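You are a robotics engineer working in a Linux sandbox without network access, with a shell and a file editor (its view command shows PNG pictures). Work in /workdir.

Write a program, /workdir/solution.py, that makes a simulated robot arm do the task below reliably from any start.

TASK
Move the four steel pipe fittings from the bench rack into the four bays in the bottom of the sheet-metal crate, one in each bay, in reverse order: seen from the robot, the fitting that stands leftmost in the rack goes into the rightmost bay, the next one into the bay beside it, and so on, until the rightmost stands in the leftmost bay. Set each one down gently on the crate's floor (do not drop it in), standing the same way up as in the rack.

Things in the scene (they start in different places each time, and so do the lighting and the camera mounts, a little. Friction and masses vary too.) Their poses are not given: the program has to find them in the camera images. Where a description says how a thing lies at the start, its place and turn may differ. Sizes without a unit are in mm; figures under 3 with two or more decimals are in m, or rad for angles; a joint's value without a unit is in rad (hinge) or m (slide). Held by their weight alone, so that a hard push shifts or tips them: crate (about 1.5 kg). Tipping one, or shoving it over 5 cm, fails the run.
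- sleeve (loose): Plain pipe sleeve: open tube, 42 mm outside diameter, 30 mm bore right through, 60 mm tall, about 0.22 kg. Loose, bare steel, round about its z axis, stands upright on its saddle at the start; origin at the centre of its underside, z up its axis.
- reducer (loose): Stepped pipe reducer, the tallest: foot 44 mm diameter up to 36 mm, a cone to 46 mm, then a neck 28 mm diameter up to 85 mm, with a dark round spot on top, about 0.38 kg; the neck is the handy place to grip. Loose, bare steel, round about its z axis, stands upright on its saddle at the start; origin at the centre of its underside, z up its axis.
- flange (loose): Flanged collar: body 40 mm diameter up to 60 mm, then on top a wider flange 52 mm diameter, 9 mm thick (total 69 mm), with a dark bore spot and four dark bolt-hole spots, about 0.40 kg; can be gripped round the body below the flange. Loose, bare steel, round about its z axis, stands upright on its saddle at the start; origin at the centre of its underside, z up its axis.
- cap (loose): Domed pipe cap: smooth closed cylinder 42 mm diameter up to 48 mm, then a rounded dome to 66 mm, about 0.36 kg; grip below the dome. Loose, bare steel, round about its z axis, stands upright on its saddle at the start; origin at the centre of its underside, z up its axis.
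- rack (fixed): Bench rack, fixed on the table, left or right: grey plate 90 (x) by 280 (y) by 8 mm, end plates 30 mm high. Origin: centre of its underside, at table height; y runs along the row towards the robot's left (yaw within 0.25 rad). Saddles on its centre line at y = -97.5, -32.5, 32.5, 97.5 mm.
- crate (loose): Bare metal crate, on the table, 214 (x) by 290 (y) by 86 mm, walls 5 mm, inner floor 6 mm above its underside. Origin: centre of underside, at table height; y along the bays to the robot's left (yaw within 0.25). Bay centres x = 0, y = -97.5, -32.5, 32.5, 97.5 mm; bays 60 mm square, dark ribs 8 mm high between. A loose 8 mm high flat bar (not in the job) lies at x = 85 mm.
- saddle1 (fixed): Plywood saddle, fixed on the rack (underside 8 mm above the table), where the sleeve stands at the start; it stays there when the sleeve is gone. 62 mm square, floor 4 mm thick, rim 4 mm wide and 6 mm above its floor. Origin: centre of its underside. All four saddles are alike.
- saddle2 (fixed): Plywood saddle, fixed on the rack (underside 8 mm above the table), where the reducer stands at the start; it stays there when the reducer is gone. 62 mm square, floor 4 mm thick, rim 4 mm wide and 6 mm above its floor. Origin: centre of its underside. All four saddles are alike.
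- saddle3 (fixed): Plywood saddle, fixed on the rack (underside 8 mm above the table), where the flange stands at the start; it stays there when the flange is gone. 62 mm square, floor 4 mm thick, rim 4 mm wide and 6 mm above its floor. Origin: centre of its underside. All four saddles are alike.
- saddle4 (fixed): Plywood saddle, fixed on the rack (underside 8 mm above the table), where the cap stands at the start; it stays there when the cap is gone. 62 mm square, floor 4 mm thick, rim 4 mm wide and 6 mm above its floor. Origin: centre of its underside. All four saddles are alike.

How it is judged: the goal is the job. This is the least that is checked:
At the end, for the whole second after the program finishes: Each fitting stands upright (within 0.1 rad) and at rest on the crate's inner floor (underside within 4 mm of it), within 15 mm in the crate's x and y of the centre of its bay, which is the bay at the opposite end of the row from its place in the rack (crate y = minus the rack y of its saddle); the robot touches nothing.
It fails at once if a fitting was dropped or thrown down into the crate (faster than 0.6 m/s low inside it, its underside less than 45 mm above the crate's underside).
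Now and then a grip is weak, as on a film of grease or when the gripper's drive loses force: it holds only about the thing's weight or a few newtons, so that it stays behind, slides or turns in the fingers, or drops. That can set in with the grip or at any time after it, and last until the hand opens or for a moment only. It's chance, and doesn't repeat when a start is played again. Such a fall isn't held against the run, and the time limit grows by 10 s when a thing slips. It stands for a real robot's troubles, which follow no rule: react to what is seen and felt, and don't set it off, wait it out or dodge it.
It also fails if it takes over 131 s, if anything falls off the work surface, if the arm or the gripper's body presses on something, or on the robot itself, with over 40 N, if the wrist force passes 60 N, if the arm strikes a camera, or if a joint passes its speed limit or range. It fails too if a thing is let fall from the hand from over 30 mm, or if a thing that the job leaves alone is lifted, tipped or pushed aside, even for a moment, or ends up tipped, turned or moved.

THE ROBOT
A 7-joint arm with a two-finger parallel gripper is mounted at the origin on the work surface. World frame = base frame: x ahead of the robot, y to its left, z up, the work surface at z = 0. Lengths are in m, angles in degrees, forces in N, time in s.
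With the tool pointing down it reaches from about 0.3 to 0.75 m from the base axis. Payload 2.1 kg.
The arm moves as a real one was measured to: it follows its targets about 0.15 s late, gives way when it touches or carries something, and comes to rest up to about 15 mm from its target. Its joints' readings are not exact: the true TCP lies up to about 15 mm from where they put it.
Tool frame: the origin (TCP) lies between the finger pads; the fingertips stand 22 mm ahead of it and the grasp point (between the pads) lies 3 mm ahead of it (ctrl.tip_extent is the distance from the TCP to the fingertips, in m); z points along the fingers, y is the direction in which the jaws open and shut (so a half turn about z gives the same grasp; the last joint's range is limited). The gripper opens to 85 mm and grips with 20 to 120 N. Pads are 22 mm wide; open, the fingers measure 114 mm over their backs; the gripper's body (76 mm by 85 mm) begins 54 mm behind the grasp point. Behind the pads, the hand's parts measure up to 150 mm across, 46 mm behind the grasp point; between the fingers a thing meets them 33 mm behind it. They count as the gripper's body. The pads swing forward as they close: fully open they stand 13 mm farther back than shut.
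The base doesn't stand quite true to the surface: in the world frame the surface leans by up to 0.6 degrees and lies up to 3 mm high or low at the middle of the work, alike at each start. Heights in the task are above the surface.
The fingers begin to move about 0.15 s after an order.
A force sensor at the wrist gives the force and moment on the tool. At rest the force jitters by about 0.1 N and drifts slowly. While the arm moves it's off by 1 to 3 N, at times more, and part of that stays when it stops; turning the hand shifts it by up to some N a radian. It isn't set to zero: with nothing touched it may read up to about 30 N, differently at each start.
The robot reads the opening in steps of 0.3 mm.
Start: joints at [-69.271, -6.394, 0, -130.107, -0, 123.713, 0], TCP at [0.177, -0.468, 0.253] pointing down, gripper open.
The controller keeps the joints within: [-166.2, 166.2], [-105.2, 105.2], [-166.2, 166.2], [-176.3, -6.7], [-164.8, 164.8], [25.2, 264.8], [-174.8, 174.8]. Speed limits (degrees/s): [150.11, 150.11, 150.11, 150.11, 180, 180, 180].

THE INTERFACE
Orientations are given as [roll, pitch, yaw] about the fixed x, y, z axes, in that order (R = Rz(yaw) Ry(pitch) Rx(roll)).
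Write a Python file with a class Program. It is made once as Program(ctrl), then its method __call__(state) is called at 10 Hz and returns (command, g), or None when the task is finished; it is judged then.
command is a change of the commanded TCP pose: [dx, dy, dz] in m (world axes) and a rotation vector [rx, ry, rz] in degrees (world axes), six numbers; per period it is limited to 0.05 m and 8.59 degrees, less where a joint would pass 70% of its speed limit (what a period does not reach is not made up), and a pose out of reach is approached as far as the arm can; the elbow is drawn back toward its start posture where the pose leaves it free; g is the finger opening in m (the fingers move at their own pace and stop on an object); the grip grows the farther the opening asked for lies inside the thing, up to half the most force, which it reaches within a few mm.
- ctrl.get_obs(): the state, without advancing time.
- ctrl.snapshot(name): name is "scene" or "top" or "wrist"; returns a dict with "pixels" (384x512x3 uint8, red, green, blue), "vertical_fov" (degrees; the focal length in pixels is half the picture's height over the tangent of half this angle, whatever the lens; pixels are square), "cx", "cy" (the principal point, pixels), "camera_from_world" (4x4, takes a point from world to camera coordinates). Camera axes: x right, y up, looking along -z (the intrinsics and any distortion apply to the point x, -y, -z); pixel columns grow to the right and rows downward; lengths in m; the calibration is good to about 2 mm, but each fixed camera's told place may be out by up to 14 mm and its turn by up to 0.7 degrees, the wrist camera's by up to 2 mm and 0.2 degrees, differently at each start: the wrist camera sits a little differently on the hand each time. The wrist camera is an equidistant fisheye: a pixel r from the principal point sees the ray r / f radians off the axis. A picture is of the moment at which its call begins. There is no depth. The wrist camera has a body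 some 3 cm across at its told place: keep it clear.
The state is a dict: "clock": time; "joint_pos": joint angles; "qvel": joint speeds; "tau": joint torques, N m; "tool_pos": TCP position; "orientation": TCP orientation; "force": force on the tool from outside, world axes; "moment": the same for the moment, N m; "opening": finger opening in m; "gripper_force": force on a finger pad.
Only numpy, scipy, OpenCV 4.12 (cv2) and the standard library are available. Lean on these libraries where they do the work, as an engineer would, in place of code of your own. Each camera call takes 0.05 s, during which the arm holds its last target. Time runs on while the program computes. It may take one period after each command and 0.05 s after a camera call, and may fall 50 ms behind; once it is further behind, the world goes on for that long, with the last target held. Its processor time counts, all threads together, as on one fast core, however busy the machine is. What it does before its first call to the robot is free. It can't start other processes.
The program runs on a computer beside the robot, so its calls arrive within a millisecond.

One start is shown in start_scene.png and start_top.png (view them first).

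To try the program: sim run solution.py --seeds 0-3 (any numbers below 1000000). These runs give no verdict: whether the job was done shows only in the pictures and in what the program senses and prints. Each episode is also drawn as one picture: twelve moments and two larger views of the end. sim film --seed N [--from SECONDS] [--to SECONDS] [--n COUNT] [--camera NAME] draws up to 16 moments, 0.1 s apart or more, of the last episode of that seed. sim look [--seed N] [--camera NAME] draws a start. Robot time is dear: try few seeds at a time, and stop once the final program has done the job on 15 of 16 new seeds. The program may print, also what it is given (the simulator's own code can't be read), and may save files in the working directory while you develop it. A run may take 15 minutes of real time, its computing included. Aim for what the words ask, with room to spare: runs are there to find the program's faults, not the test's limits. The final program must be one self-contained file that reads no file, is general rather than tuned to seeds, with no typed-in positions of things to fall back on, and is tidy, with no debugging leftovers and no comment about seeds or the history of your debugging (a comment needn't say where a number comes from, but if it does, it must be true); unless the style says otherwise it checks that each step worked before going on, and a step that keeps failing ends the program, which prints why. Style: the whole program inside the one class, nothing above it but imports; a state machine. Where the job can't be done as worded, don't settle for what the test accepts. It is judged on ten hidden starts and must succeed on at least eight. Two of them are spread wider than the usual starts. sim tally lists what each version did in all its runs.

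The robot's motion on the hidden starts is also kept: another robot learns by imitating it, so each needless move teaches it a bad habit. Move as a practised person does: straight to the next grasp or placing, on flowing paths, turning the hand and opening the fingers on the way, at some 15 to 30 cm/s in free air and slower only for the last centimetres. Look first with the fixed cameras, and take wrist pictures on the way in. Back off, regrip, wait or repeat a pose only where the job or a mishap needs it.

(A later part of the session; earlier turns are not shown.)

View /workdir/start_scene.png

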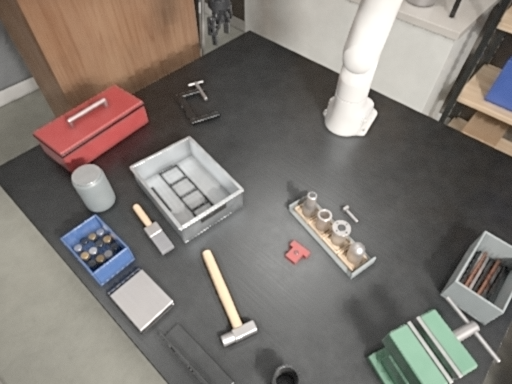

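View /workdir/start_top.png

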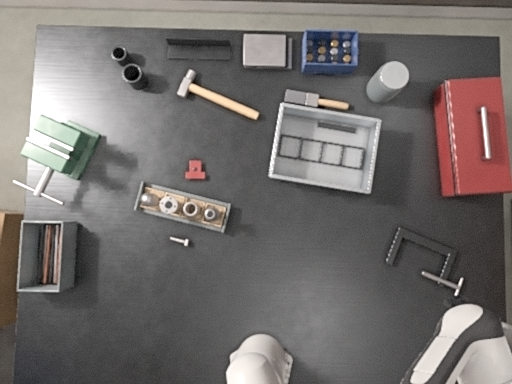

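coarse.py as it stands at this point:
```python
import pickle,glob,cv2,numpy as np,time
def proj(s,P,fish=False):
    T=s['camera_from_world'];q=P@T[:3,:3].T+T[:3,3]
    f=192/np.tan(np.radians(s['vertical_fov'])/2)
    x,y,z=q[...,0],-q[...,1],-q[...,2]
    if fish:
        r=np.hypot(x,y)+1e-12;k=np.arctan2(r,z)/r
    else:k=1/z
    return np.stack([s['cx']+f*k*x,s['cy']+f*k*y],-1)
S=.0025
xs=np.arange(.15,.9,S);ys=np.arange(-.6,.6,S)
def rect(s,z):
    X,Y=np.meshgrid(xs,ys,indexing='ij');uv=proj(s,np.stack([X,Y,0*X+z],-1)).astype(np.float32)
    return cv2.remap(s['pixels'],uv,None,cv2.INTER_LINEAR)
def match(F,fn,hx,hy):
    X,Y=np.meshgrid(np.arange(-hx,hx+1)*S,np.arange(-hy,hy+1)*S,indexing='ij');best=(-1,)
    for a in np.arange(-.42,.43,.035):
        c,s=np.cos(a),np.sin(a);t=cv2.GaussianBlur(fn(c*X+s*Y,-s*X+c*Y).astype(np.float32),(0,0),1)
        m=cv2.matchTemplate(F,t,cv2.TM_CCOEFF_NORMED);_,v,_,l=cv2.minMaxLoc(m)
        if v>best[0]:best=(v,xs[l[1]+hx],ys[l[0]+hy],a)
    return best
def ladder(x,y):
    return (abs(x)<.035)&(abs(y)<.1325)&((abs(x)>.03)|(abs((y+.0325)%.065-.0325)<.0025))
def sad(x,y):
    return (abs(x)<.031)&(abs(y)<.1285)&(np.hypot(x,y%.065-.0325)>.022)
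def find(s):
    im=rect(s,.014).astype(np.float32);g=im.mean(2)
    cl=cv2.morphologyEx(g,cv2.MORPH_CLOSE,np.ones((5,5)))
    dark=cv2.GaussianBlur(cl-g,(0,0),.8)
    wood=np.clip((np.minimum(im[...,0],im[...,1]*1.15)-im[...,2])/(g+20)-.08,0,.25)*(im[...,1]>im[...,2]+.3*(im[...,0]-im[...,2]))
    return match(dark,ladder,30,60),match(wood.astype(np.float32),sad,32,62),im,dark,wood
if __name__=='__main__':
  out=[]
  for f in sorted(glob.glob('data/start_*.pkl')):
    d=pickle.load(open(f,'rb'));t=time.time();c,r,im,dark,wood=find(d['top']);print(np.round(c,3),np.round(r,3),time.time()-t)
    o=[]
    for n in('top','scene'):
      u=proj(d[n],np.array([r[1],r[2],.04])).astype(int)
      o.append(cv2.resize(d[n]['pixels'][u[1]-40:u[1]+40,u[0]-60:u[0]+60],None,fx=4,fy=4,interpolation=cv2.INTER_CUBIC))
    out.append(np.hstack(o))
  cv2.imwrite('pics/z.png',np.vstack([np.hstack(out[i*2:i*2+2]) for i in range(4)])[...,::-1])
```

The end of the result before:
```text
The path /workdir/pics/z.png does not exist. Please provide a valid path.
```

```bash
cd /workdir; python3 - <<'E'
s=open('coarse.py').read()
s=s.replace("best=(-1,)\n","best=(-1,)\n    k=(2*hy+1,2*hx+1);sd=np.sqrt(np.maximum(cv2.blur(F*F,k)-cv2.blur(F,k)**2,0)+(.05*F.max())**2)[hx:-hx,hy:-hy]\n")
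s=s.replace("m=cv2.matchTemplate(F,t,cv2.TM_CCOEFF_NORMED)","m=cv2.matchTemplate(F,(t-t.mean())/t.std()/t.size,cv2.TM_CCORR)/sd")
open('coarse.py','w').write(s)
E
python3 coarse.py
```

View /workdir/pics/z.png

```text
[ 0.808  0.62  -0.185 -0.035] [0.719 0.615 0.142 0.21 ] 0.23294997215270996
[0.846 0.568 0.34  0.105] [ 0.749  0.463 -0.193 -0.245] 0.22208118438720703
[ 0.855  0.62   0.242 -0.21 ] [ 0.753  0.55  -0.223 -0.21 ] 0.21582603454589844
[ 0.878  0.56  -0.165 -0.175] [0.777 0.523 0.23  0.035] 0.21008920669555664
[ 0.823  0.46  -0.225 -0.245] [ 0.778  0.558  0.17  -0.14 ] 0.2136092185974121
[ 0.846  0.598  0.302 -0.175] [ 0.739  0.568 -0.113 -0.21 ] 0.21185541152954102
[ 0.899  0.503  0.157 -0.07 ] [ 0.706  0.613 -0.175  0.14 ] 0.20692920684814453
[ 0.877  0.638 -0.153  0.175] [ 0.763  0.445  0.275 -0.14 ] 0.215376615524292
[ 0.87   0.615  0.187 -0.07 ] [ 0.758  0.603 -0.22  -0.035] 0.21065306663513184
[ 0.859  0.613 -0.145  0.21 ] [0.809 0.465 0.15  0.14 ] 0.20766758918762207
[ 0.852  0.413  0.185 -0.175] [ 0.727  0.535 -0.218 -0.245] 0.20696759223937988
[0.835 0.485 0.18  0.175] [ 0.702  0.595 -0.303 -0.175] 0.21527767181396484
[ 0.871  0.615 -0.24  -0.21 ] [ 0.759  0.5    0.275 -0.175] 0.2396693229675293
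[ 0.864  0.475 -0.218 -0.245] [ 0.728  0.483  0.237 -0.14 ] 0.2446727752685547
[ 0.857  0.618 -0.19   0.105] [0.762 0.463 0.12  0.175] 0.2379770278930664
[ 0.857  0.473  0.302 -0.07 ] [ 0.807  0.55  -0.07  -0.245] 0.23569774627685547
```

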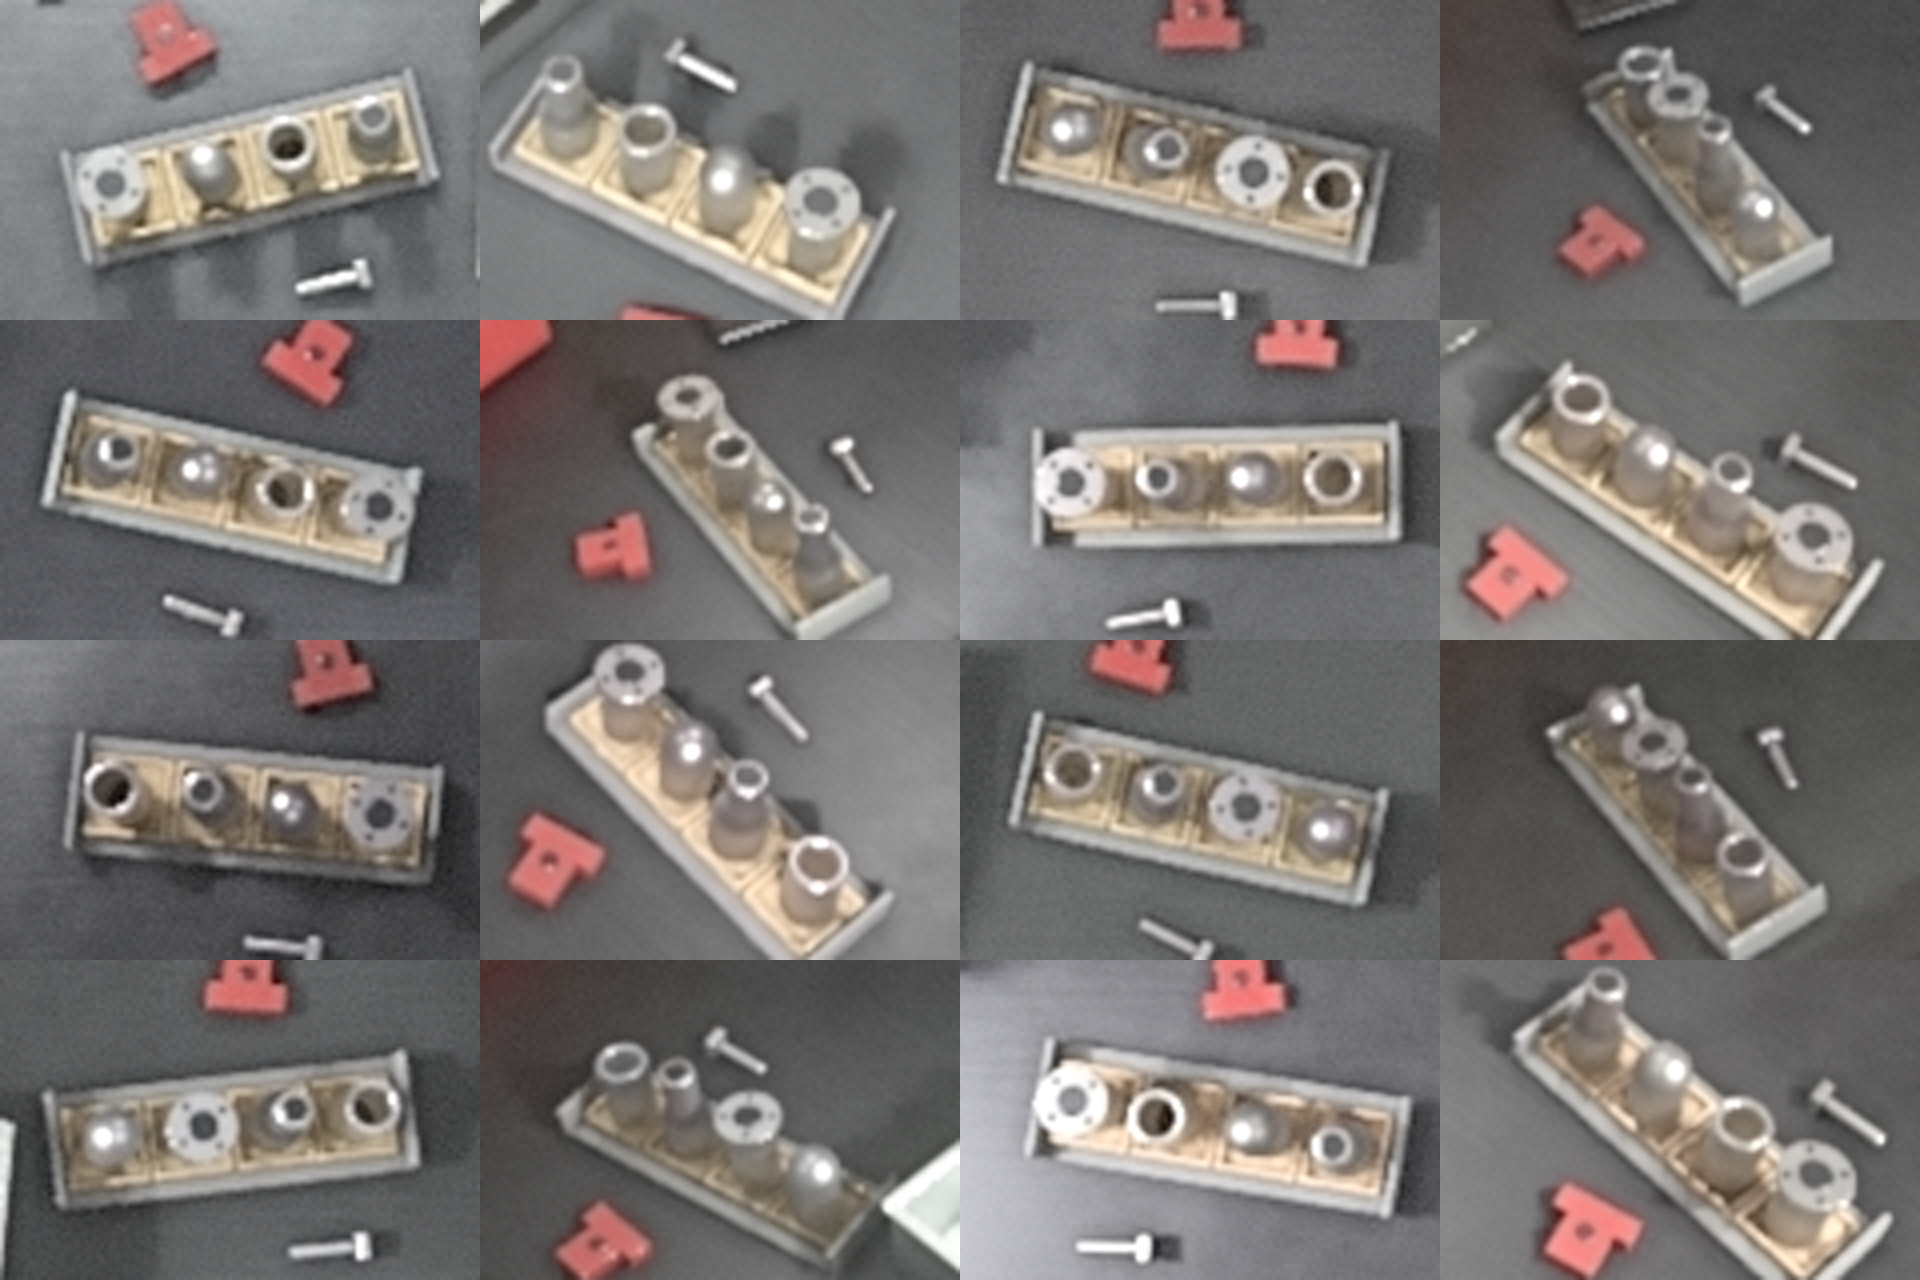

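```bash
cd /workdir; cat > probe1.py <<'E'
import numpy as np, pickle, os, glob, sys
from scipy.spatial.transform import Rotation as R
exec(open('/workdir/coarse.py').read().split("if __name__")[0])
class Program:
    def __init__(s, ctrl):
        s.c=ctrl; s.g=s.run(); s.log=[]; s.pics=[]; s.open=.085
    def __call__(s, st):
        s.st=st
        r=next(s.g,None)
        s.log.append((st,s.p.copy(),s.R.as_quat(),s.open))
        if r is None:
            pickle.dump((s.log,s.pics,s.found),open('/workdir/data/p1_%d.pkl'%int(s.found[0][1]*1e4+s.found[1][2]*1e3),'wb'))
        return r
    def snap(s,n='wrist'):
        st=s.c.get_obs(); s.pics.append((n,st,s.c.snapshot(n)))
    def go(s,p,yaw,T,snap=0,hold=8):
        p0=s.p.copy();R0=s.R;R1=R.from_euler('xyz',[np.pi,0,yaw]);rv=(R1*R0.inv()).as_rotvec();n=int(T*10)
        for i in range(1,n+1+hold):
            u=min(i/n,1);u=u*u*u*(10-15*u+6*u*u)
            q=p0+(np.array(p)-p0)*u;Rq=R.from_rotvec(rv*u)*R0
            c=np.r_[q-s.p,(Rq*s.R.inv()).as_rotvec(degrees=True)];s.p=q;s.R=Rq
            if snap and i%snap==0 and i<=n:s.snap()
            yield c,s.open
        s.snap()
    def run(s):
        s.p=s.st['tool_pos'].copy();s.R=R.from_euler('xyz',s.st['orientation'],degrees=True)
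        s.snap('top');s.snap('scene')
        c,r=find(s.pics[0][2])[:2];s.found=(c,r)
        def at(o,y,z):return [o[1]-np.sin(o[3])*y,o[2]+np.cos(o[3])*y,z]
        h=np.pi/2
        yield from s.go(at(r,-.0975,.2),r[3]-h,3.5,4)
        yield from s.go(at(r,-.0975,.14),r[3]-h,1)
        yield from s.go(at(r,.0975,.14),r[3]-h,1.5,5)
        yield from s.go(at(r,.0975,.18),r[3]-h,.8)
        s.open=.042
        yield from s.go(at(c,-.0975,.17),c[3]-h,2.5,4)
        yield from s.go(at(c,.0975,.17),c[3]-h,1.5)
        yield from s.go(at(c,.0325,.15),c[3]-h,1)
        yield from s.go(at(c,.0325,.07),c[3]-h,1,3)
        s.open=.028
        yield from s.go(at(c,.0325,.17),c[3]-h,1)
E
sim run probe1.py --seeds 0-2; ls data pics
```

```text
seed 0: ran (23.85 s)
  peaks (forces smoothed over 0.04 s; joint_speed as a share of its limit): {'wrist_N': 1.81, 'joint_speed': 0.22}
seed 1: ran (23.85 s)
  peaks (forces smoothed over 0.04 s; joint_speed as a share of its limit): {'wrist_N': 2.9, 'joint_speed': 0.3}
seed 2: ran (23.85 s)
  peaks (forces smoothed over 0.04 s; joint_speed as a share of its limit): {'wrist_N': 1.69, 'joint_speed': 0.25}
seed 0 drawn, picture: /workdir/pics/film_19_0.png
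seed 1 drawn, picture: /workdir/pics/film_19_1.png
seed 2 drawn, picture: /workdir/pics/film_19_2.png
3 run
data:
p1_5482.pkl
p1_5977.pkl
p1_6342.pkl
start_000.pkl
start_001.pkl
start_002.pkl
start_003.pkl
start_004.pkl
start_005.pkl
start_006.pkl
start_007.pkl
start_008.pkl
start_009.pkl
start_010.pkl
start_011.pkl
start_012.pkl
start_013.pkl
start_014.pkl
start_015.pkl

pics:
all_scene.png
all_top.png
film_19_0.png
film_19_1.png
film_19_2.png
look_1.png
look_2.png
z.png
```

```bash
cd /workdir; cat > v1.py <<'E'
import pickle,glob,cv2,numpy as np
from scipy.spatial.transform import Rotation as R
np.set_printoptions(precision=1,suppress=True,linewidth=200)
log,pics,found=pickle.load(open('data/p1_5482.pkl','rb'))
for i,(st,p,q,o) in enumerate(log):
    e=(R.from_euler('xyz',st['orientation'],degrees=True)*R.from_quat(q).inv()).as_rotvec(degrees=True)
    if i%2==0:print('%.2f'%st['clock'],p*1e3,(st['tool_pos']-p)*1e3,e,st['force'],round(st['opening']*1e3,1),st['gripper_force'])
ims=[p[2]['pixels'] for p in pics[2:]]
print(len(ims))
ims=ims[4:]+[ims[0]*0]*30
cv2.imwrite('pics/z.png',np.vstack([np.hstack(ims[r*4:r*4+4]) for r in range(6)])[...,::-1])
E
python3 v1.py; python3 -c "import matplotlib"
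```

View /workdir/pics/z.png

View /workdir/pics/film_19_0.png

```text
0.00 [ 177.  -467.5  250.9] [-0.1 -0.   0. ] [0. 0. 0.] [ 2.6  4.8 -8.1] 85.4 0.0
0.30 [ 178.4 -466.5  250.6] [-1.4 -1.   0.3] [0.  0.  0.2] [ 2.5  4.8 -8.1] 85.1 0.0
0.55 [ 183.  -463.3  249.7] [-6.1 -4.2  1.2] [0.  0.  0.8] [ 2.5  4.6 -8.2] 85.1 0.0
0.75 [ 192.1 -457.1  247.9] [-13.   -9.6   2.9] [0.  0.  2.3] [ 1.7  4.4 -7.8] 85.1 0.0
1.00 [ 206.1 -447.5  245.2] [-16.2 -12.7   3.3] [0.3 0.2 3.5] [ 2.8  5.  -8.6] 85.1 0.0
1.20 [ 224.7 -434.6  241.6] [-24.6 -18.5   4.2] [0.6 0.5 4.6] [ 2.6  5.1 -8.4] 85.1 0.0
1.45 [ 247.5 -418.9  237.2] [-24.5 -18.5   3.5] [1.  0.9 5.2] [ 3.1  4.4 -8.2] 85.1 0.0
1.65 [ 273.3 -401.1  232.2] [-33.6 -25.2   4.8] [1.  1.  6.2] [ 2.3  4.9 -7.4] 85.1 0.0
1.90 [ 300.9 -382.1  226.8] [-28.5 -21.4   4.3] [0.9 1.2 6.3] [ 4.   5.1 -8.3] 85.1 0.0
2.10 [ 328.8 -362.9  221.4] [-37.1 -26.1   6.8] [0.7 1.2 6.8] [ 2.   4.1 -7.5] 85.1 0.0
2.35 [ 355.7 -344.4  216.1] [-29.8 -17.6   7.9] [0.3 1.2 6.3] [ 4.   5.5 -8.6] 85.1 0.0
2.55 [ 380.1 -327.5  211.4] [-35.9 -20.9   7.9] [0.1 1.  6.3] [ 2.5  4.  -8.1] 85.1 0.0
2.80 [ 401.  -313.2  207.4] [-26.5 -10.6   4.4] [0.  0.8 5.2] [ 4.6  5.3 -9.3] 85.1 0.0
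3.00 [ 417.3 -301.9  204.2] [-27.6 -12.2   5.3] [0.1 0.5 4.7] [ 2.4  2.8 -7.7] 85.1 0.0
3.25 [ 428.8 -294.   201.9] [-16.8  -3.6   3.1] [0.5 0.3 3.4] [ 4.1  4.7 -7.9] 85.1 0.0
3.45 [ 435.6 -289.3  200.6] [-14.5  -2.9   2.4] [0.7 0.3 2.6] [ 3.   4.1 -7.5] 85.1 0.0
3.70 [ 438.4 -287.4  200.1] [-7.1  2.9  1.2] [0.7 0.3 1.7] [ 3.7  4.5 -8.1] 85.1 0.0
3.90 [ 438.9 -287.1  200. ] [-5.6  3.1  0.6] [0.7 0.3 1.2] [ 3.5  4.  -8.4] 85.1 0.0
4.10 [ 438.9 -287.1  200. ] [-4.6  3.6  0.5] [0.7 0.3 1.1] [ 3.4  4.3 -8.1] 85.1 0.0
4.30 [ 438.9 -287.1  200. ] [-4.6  3.4  0.4] [0.7 0.3 1. ] [ 3.5  4.3 -8.1] 85.1 0.0
4.50 [ 438.9 -287.1  200. ] [-4.7  3.4  0.4] [0.7 0.3 1. ] [ 3.5  4.4 -8.3] 85.1 0.0
4.70 [ 438.9 -287.1  200. ] [-4.6  3.4  0.4] [0.7 0.3 1. ] [ 3.4  4.4 -8.2] 85.1 0.0
4.95 [ 438.9 -287.1  196.5] [-4.7  3.3  3.9] [0.7 0.4 1. ] [ 3.5  4.4 -8.3] 85.1 0.0
5.15 [ 438.9 -287.1  181. ] [-4.6  3.3 18.4] [0.7 0.4 1. ] [ 2.8  4.1 -8.1] 85.1 0.0
5.35 [ 438.9 -287.1  159. ] [-3.3  2.6 30.2] [0.9 0.5 1. ] [ 3.8  4.3 -6.7] 85.1 0.0
5.55 [ 438.9 -287.1  143.5] [-3.   2.4 22.3] [1.1 0.7 1. ] [ 3.5  4.7 -7.1] 85.1 0.0
5.75 [ 438.9 -287.1  140. ] [-2.3  2.1  5.6] [1.2 0.7 1. ] [ 3.7  3.9 -8.3] 85.1 0.0
5.95 [ 438.9 -287.1  140. ] [-1.4  1.6 -0.5] [1.2 0.7 1. ] [ 3.9  4.1 -8.4] 85.1 0.0
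6.15 [ 438.9 -287.1  140. ] [-1.1  1.3 -0.5] [1.1 0.6 1. ] [ 3.7  4.4 -8.2] 85.1 0.0
6.35 [ 438.9 -287.1  140. ] [-1.2  1.2 -0.5] [1.  0.7 1. ] [ 3.6  4.5 -8. ] 85.1 0.0
6.55 [ 438.9 -287.1  140. ] [-1.2  1.1 -0.6] [1.  0.7 1. ] [ 3.5  4.3 -8.1] 85.1 0.0
6.80 [ 439.8 -283.5  140. ] [-2.2 -2.7 -0.6] [0.9 0.7 1. ] [ 3.5  4.5 -8. ] 85.1 0.0
7.00 [ 444.6 -264.   140. ] [ -6.1 -20.7  -0.6] [0.9 0.7 1.1] [ 3.1  4.  -8.1] 85.1 0.0
7.25 [ 453.9 -227.   140. ] [ -7.9 -39.6  -3.2] [1.  1.  1.2] [ 3.4  4.5 -8.9] 85.1 0.0
7.45 [ 465.4 -180.7  140. ] [-11.2 -58.1  -4.7] [1.1 1.3 1.2] [ 2.8  4.2 -8.3] 85.1 0.0
7.65 [ 476.2 -137.6  140. ] [ -9.1 -51.7  -3.9] [1.1 1.4 1.4] [ 2.6  3.8 -8.5] 85.1 0.0
7.90 [ 483.4 -108.9  140. ] [ -7.1 -33.5  -2.4] [0.9 1.4 1.3] [ 3.3  4.6 -7.5] 85.1 0.0
8.10 [486.  -98.4 140. ] [ -2.8 -14.4  -2.5] [0.9 1.4 1.2] [ 3.8  4.9 -7.8] 85.1 0.0
8.35 [486.1 -97.9 140. ] [ 0.8  1.8 -2.5] [0.8 1.4 1.1] [ 3.4  4.4 -7.8] 85.1 0.0
8.55 [486.1 -97.9 140. ] [ 0.5  0.6 -2.5] [0.8 1.4 1. ] [ 3.5  4.2 -8.2] 85.1 0.0
8.75 [486.1 -97.9 140. ] [ 0.4  0.3 -2.6] [0.8 1.4 0.9] [ 3.6  4.3 -8.3] 85.1 0.0
8.95 [486.1 -97.9 140. ] [ 0.4  0.4 -2.6] [0.7 1.4 1. ] [ 3.3  4.3 -8.2] 85.1 0.0
9.15 [486.1 -97.9 140.6] [ 0.4  0.2 -3.3] [0.7 1.4 1. ] [ 3.5  4.2 -8.1] 85.1 0.0
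9.40 [486.1 -97.9 151. ] [  0.4   0.1 -13.7] [0.6 1.4 1. ] [ 3.4  4.2 -8.2] 85.1 0.0
9.60 [486.1 -97.9 169. ] [  2.2  -0.6 -26.8] [0.4 0.9 1. ] [ 4.3  3.8 -8. ] 85.1 0.0
9.80 [486.1 -97.9 179.4] [  6.4  -2.1 -20.8] [-0.2 -0.5  1. ] [ 3.7  4.5 -8. ] 85.1 0.0
10.00 [486.1 -97.9 180. ] [ 4.6 -2.3 -5.4] [-0.6 -0.9  1. ] [ 3.4  4.9 -8.1] 85.1 0.0
10.20 [486.1 -97.9 180. ] [ 3.5 -2.3 -2. ] [-0.6 -0.8  1. ] [ 3.6  4.4 -8.2] 85.1 0.0
10.40 [486.1 -97.9 180. ] [ 3.3 -2.4 -2.1] [-0.6 -0.8  1. ] [ 3.6  4.3 -8.2] 85.1 0.0
10.60 [486.1 -97.9 180. ] [ 3.4 -2.3 -2.1] [-0.6 -0.8  1. ] [ 3.9  4.4 -8.1] 85.1 0.0
10.80 [486.2 -97.7 180. ] [ 3.3 -2.5 -2.1] [-0.6 -0.8  1. ] [ 3.7  4.4 -8.3] 85.1 0.0
11.05 [487.5 -93.  179.9] [ 2.1 -7.1 -1.9] [-0.6 -0.8  0.8] [ 3.8  4.3 -8.2] 79.3 0.0
11.30 [491.5 -78.2 179.4] [ -1.1 -17.7  -1.5] [-0.6 -0.8  0.3] [ 3.2  3.8 -8.1] 43.7 0.0
11.50 [498.8 -51.  178.6] [ -6.5 -34.5  -0.7] [-0.6 -0.8 -0.6] [ 3.4  3.4 -9.6] 42.0 0.0
11.75 [509.1 -12.4 177.5] [-11.6 -40.9   0.7] [-0.5 -0.9 -1.2] [ 3.7  3.8 -8. ] 42.0 0.0
11.95 [521.7  34.6 176.1] [-17.  -58.5   2.3] [-0.4 -1.1 -2.2] [ 4.8  2.4 -8.6] 42.0 0.0
12.20 [535.4  85.3 174.6] [-16.1 -49.3   2.5] [ 0.2 -1.4 -2.2] [ 3.6  5.  -7.1] 42.0 0.0
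12.40 [548.7 134.8 173.2] [-18.9 -60.7   2.8] [ 0.7 -1.4 -2.8] [ 2.   3.9 -9.3] 42.0 0.0
12.65 [560.3 178.1 171.9] [-16.3 -39.9   3.1] [ 0.9 -1.4 -1.9] [ 3.2  6.5 -7.7] 42.0 0.0
12.85 [569.2 211.2 170.9] [-14.8 -42.3   2.2] [ 1.  -1.3 -1.8] [ 2.5  3.8 -8. ] 42.0 0.0
13.10 [574.8 232.2 170.3] [-10.  -18.2   1.5] [ 1.1 -1.1 -0.5] [ 3.3  6.6 -8.4] 42.0 0.0
13.30 [577.3 241.5 170. ] [ -6.2 -11.8   0.1] [ 1.1 -0.9  0.1] [ 3.8  4.3 -8.7] 42.0 0.0
13.55 [577.7 243.  170. ] [-2.7  1.4 -0.5] [ 1.2 -0.7  0.9] [ 2.9  5.5 -8.2] 42.0 0.0
13.75 [577.7 243.  170. ] [-0.9  1.2 -1. ] [ 0.9 -0.7  0.9] [ 3.   4.7 -8.1] 42.0 0.0
13.95 [577.7 243.  170. ] [-0.3  0.6 -1.1] [ 0.6 -0.8  0.9] [ 2.4  4.8 -8. ] 42.0 0.0
14.15 [577.7 243.  170. ] [ 0.1  0.1 -1.3] [ 0.4 -0.9  0.9] [ 2.7  5.2 -8.1] 42.0 0.0
14.35 [577.7 243.  170. ] [ 0.5 -0.5 -1.5] [ 0.2 -1.   0.9] [ 2.9  4.7 -8.1] 42.0 0.0
14.60 [577.3 246.8 170. ] [ 1.4 -4.8 -1.6] [-0.1 -1.1  0.9] [ 2.9  4.8 -8.1] 42.0 0.0
14.80 [575.2 266.7 170. ] [  3.3 -23.4  -1.3] [-0.2 -1.2  1.1] [ 3.  4. -8.] 42.0 0.0
15.00 [571.2 304.6 170. ] [  4.4 -46.3   0.1] [-0.1 -1.3  1.6] [ 2.7  3.3 -8.6] 42.0 0.0
15.20 [566.2 352.1 170. ] [  3.5 -58.    1.1] [ 0.2 -1.4  1.7] [ 3.2  3.7 -8.4] 42.0 0.0
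15.40 [561.6 396.3 170. ] [  1.1 -54.6   1.4] [ 0.6 -1.3  1.7] [ 3.   4.2 -7.2] 42.0 0.0
15.60 [558.5 425.7 170. ] [ -2.1 -37.3   1.2] [ 1.  -1.   1.6] [ 3.6  4.4 -7.8] 42.0 0.0
15.80 [557.3 436.4 170. ] [ -4.3 -13.9   0.1] [ 1.2 -0.7  1.5] [ 3.   5.8 -8. ] 42.0 0.0
16.00 [557.3 437.  170. ] [-3.  -0.2 -1.2] [ 1.  -0.5  1.4] [ 2.8  5.2 -7.8] 42.0 0.0
16.20 [557.3 437.  170. ] [-0.3  0.2 -1.5] [ 0.6 -0.6  1.3] [ 3.   4.4 -8.5] 42.0 0.0
16.40 [557.3 437.  170. ] [ 0.5 -0.7 -1.2] [ 0.4 -0.7  1.3] [ 2.5  4.5 -8.1] 42.0 0.0
16.60 [557.3 437.  170. ] [ 0.8 -1.  -1.4] [ 0.2 -0.9  1.3] [ 2.8  4.7 -8.1] 42.0 0.0
16.80 [557.3 436.4 169.8] [ 1.2 -0.9 -1.3] [ 0.  -1.   1.3] [ 2.9  4.9 -8.2] 42.0 0.0
17.05 [558.4 426.4 166.7] [0.3 8.9 1.7] [-0.  -1.1  1.1] [ 2.9  4.8 -8. ] 42.0 0.0
17.25 [560.7 404.6 160. ] [ 1.1 25.7  7.6] [-0.3 -1.1  0.6] [ 2.5  5.1 -7.4] 42.0 0.0
17.45 [563.  382.9 153.3] [ 3.  29.3  5.2] [-1.4 -0.5 -0.3] [ 2.6  5.1 -9. ] 42.0 0.0
17.65 [564.  372.9 150.2] [ 4.9 14.6 -1.2] [-2.1  0.5 -0.6] [ 3.4  5.2 -9.1] 42.0 0.0
17.85 [564.1 372.3 150. ] [ 4.9  0.9 -3.4] [-2.   0.6 -0.6] [ 3.4  4.6 -8.7] 42.0 0.0
18.05 [564.1 372.3 150. ] [ 2.9 -0.7 -2.9] [-1.9  0.5 -0.5] [ 3.   4.9 -8. ] 42.0 0.0
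18.25 [564.1 372.3 150. ] [ 2.7 -0.5 -3. ] [-1.8  0.6 -0.5] [ 2.9  4.8 -8.2] 42.0 0.0
18.45 [564.1 372.3 150. ] [ 2.6 -0.4 -3. ] [-1.8  0.6 -0.5] [ 3.   4.6 -8.2] 42.0 0.0
18.65 [564.1 372.3 149.3] [ 2.5 -0.2 -2.4] [-1.7  0.6 -0.5] [ 3.1  4.8 -8.3] 42.0 0.0
18.90 [564.1 372.3 137. ] [ 2.4 -0.3  9.8] [-1.7  0.6 -0.5] [ 3.3  4.7 -8.1] 42.0 0.0
19.15 [564.1 372.3 110. ] [ 0.2 -1.9 30.7] [-1.7  0.7 -0.5] [ 2.9  4.3 -7.2] 42.0 0.0
19.40 [564.1 372.3  83. ] [-3.3 -4.1 29.8] [-1.6  0.8 -0.5] [ 2.8  4.2 -9.7] 42.0 0.0
19.60 [564.1 372.3  70.7] [-2.9 -3.7 17.9] [-1.5  0.8 -0.5] [ 3.5  5.  -8.9] 42.0 0.0
19.85 [564.1 372.3  70. ] [-2.4 -3.3 -0.6] [-1.5  0.7 -0.5] [ 2.7  4.4 -9. ] 42.0 0.0
20.05 [564.1 372.3  70. ] [-2. -3. -1.] [-1.4  0.6 -0.5] [ 2.9  4.7 -8.1] 42.0 0.0
20.25 [564.1 372.3  70. ] [-1.9 -3.  -1. ] [-1.4  0.6 -0.5] [ 2.9  4.8 -8.1] 42.0 0.0
20.45 [564.1 372.3  70. ] [-1.9 -3.  -1. ] [-1.4  0.6 -0.5] [ 3.   4.8 -8. ] 42.0 0.0
20.65 [564.1 372.3  70.9] [-1.9 -3.  -1.8] [-1.4  0.6 -0.5] [ 3.1  4.8 -8. ] 42.0 0.0
20.90 [564.1 372.3  86.3] [ -1.9  -2.9 -17.3] [-1.4  0.6 -0.5] [ 3.1  4.7 -8.4] 35.9 0.0
21.10 [564.1 372.3 120. ] [  0.7  -1.2 -45.6] [-1.1  0.2 -0.5] [ 3.4  4.7 -9.3] 28.1 0.0
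21.30 [564.1 372.3 153.7] [  7.5   3.  -49.6] [-0.2 -1.3 -0.5] [ 2.7  5.8 -9.3] 28.1 0.0
21.50 [564.1 372.3 169.1] [  7.1   2.5 -24.2] [-0.1 -1.5 -0.5] [ 3.   4.8 -8.1] 28.1 0.0
21.70 [564.1 372.3 170. ] [ 4.5  0.8 -2.7] [-0.3 -1.4 -0.6] [ 2.6  4.4 -7.2] 28.1 0.0
21.90 [564.1 372.3 170. ] [ 3.6  0.1 -1.5] [-0.4 -1.2 -0.5] [ 3.1  4.8 -8.1] 28.1 0.0
22.10 [564.1 372.3 170. ] [ 3.6  0.  -1.6] [-0.4 -1.2 -0.5] [ 3.   4.8 -7.9] 28.1 0.0
22.30 [564.1 372.3 170. ] [ 3.6  0.  -1.6] [-0.4 -1.2 -0.5] [ 3.   4.9 -8.1] 28.1 0.0
22.50 [564.1 372.3 170. ] [ 3.6  0.  -1.6] [-0.4 -1.2 -0.5] [ 3.1  4.9 -8.2] 28.1 0.0
29
Traceback (most recent call last):
  File "<string>", line 1, in <module>
    import matplotlib
ModuleNotFoundError: No module named 'matplotlib'
```

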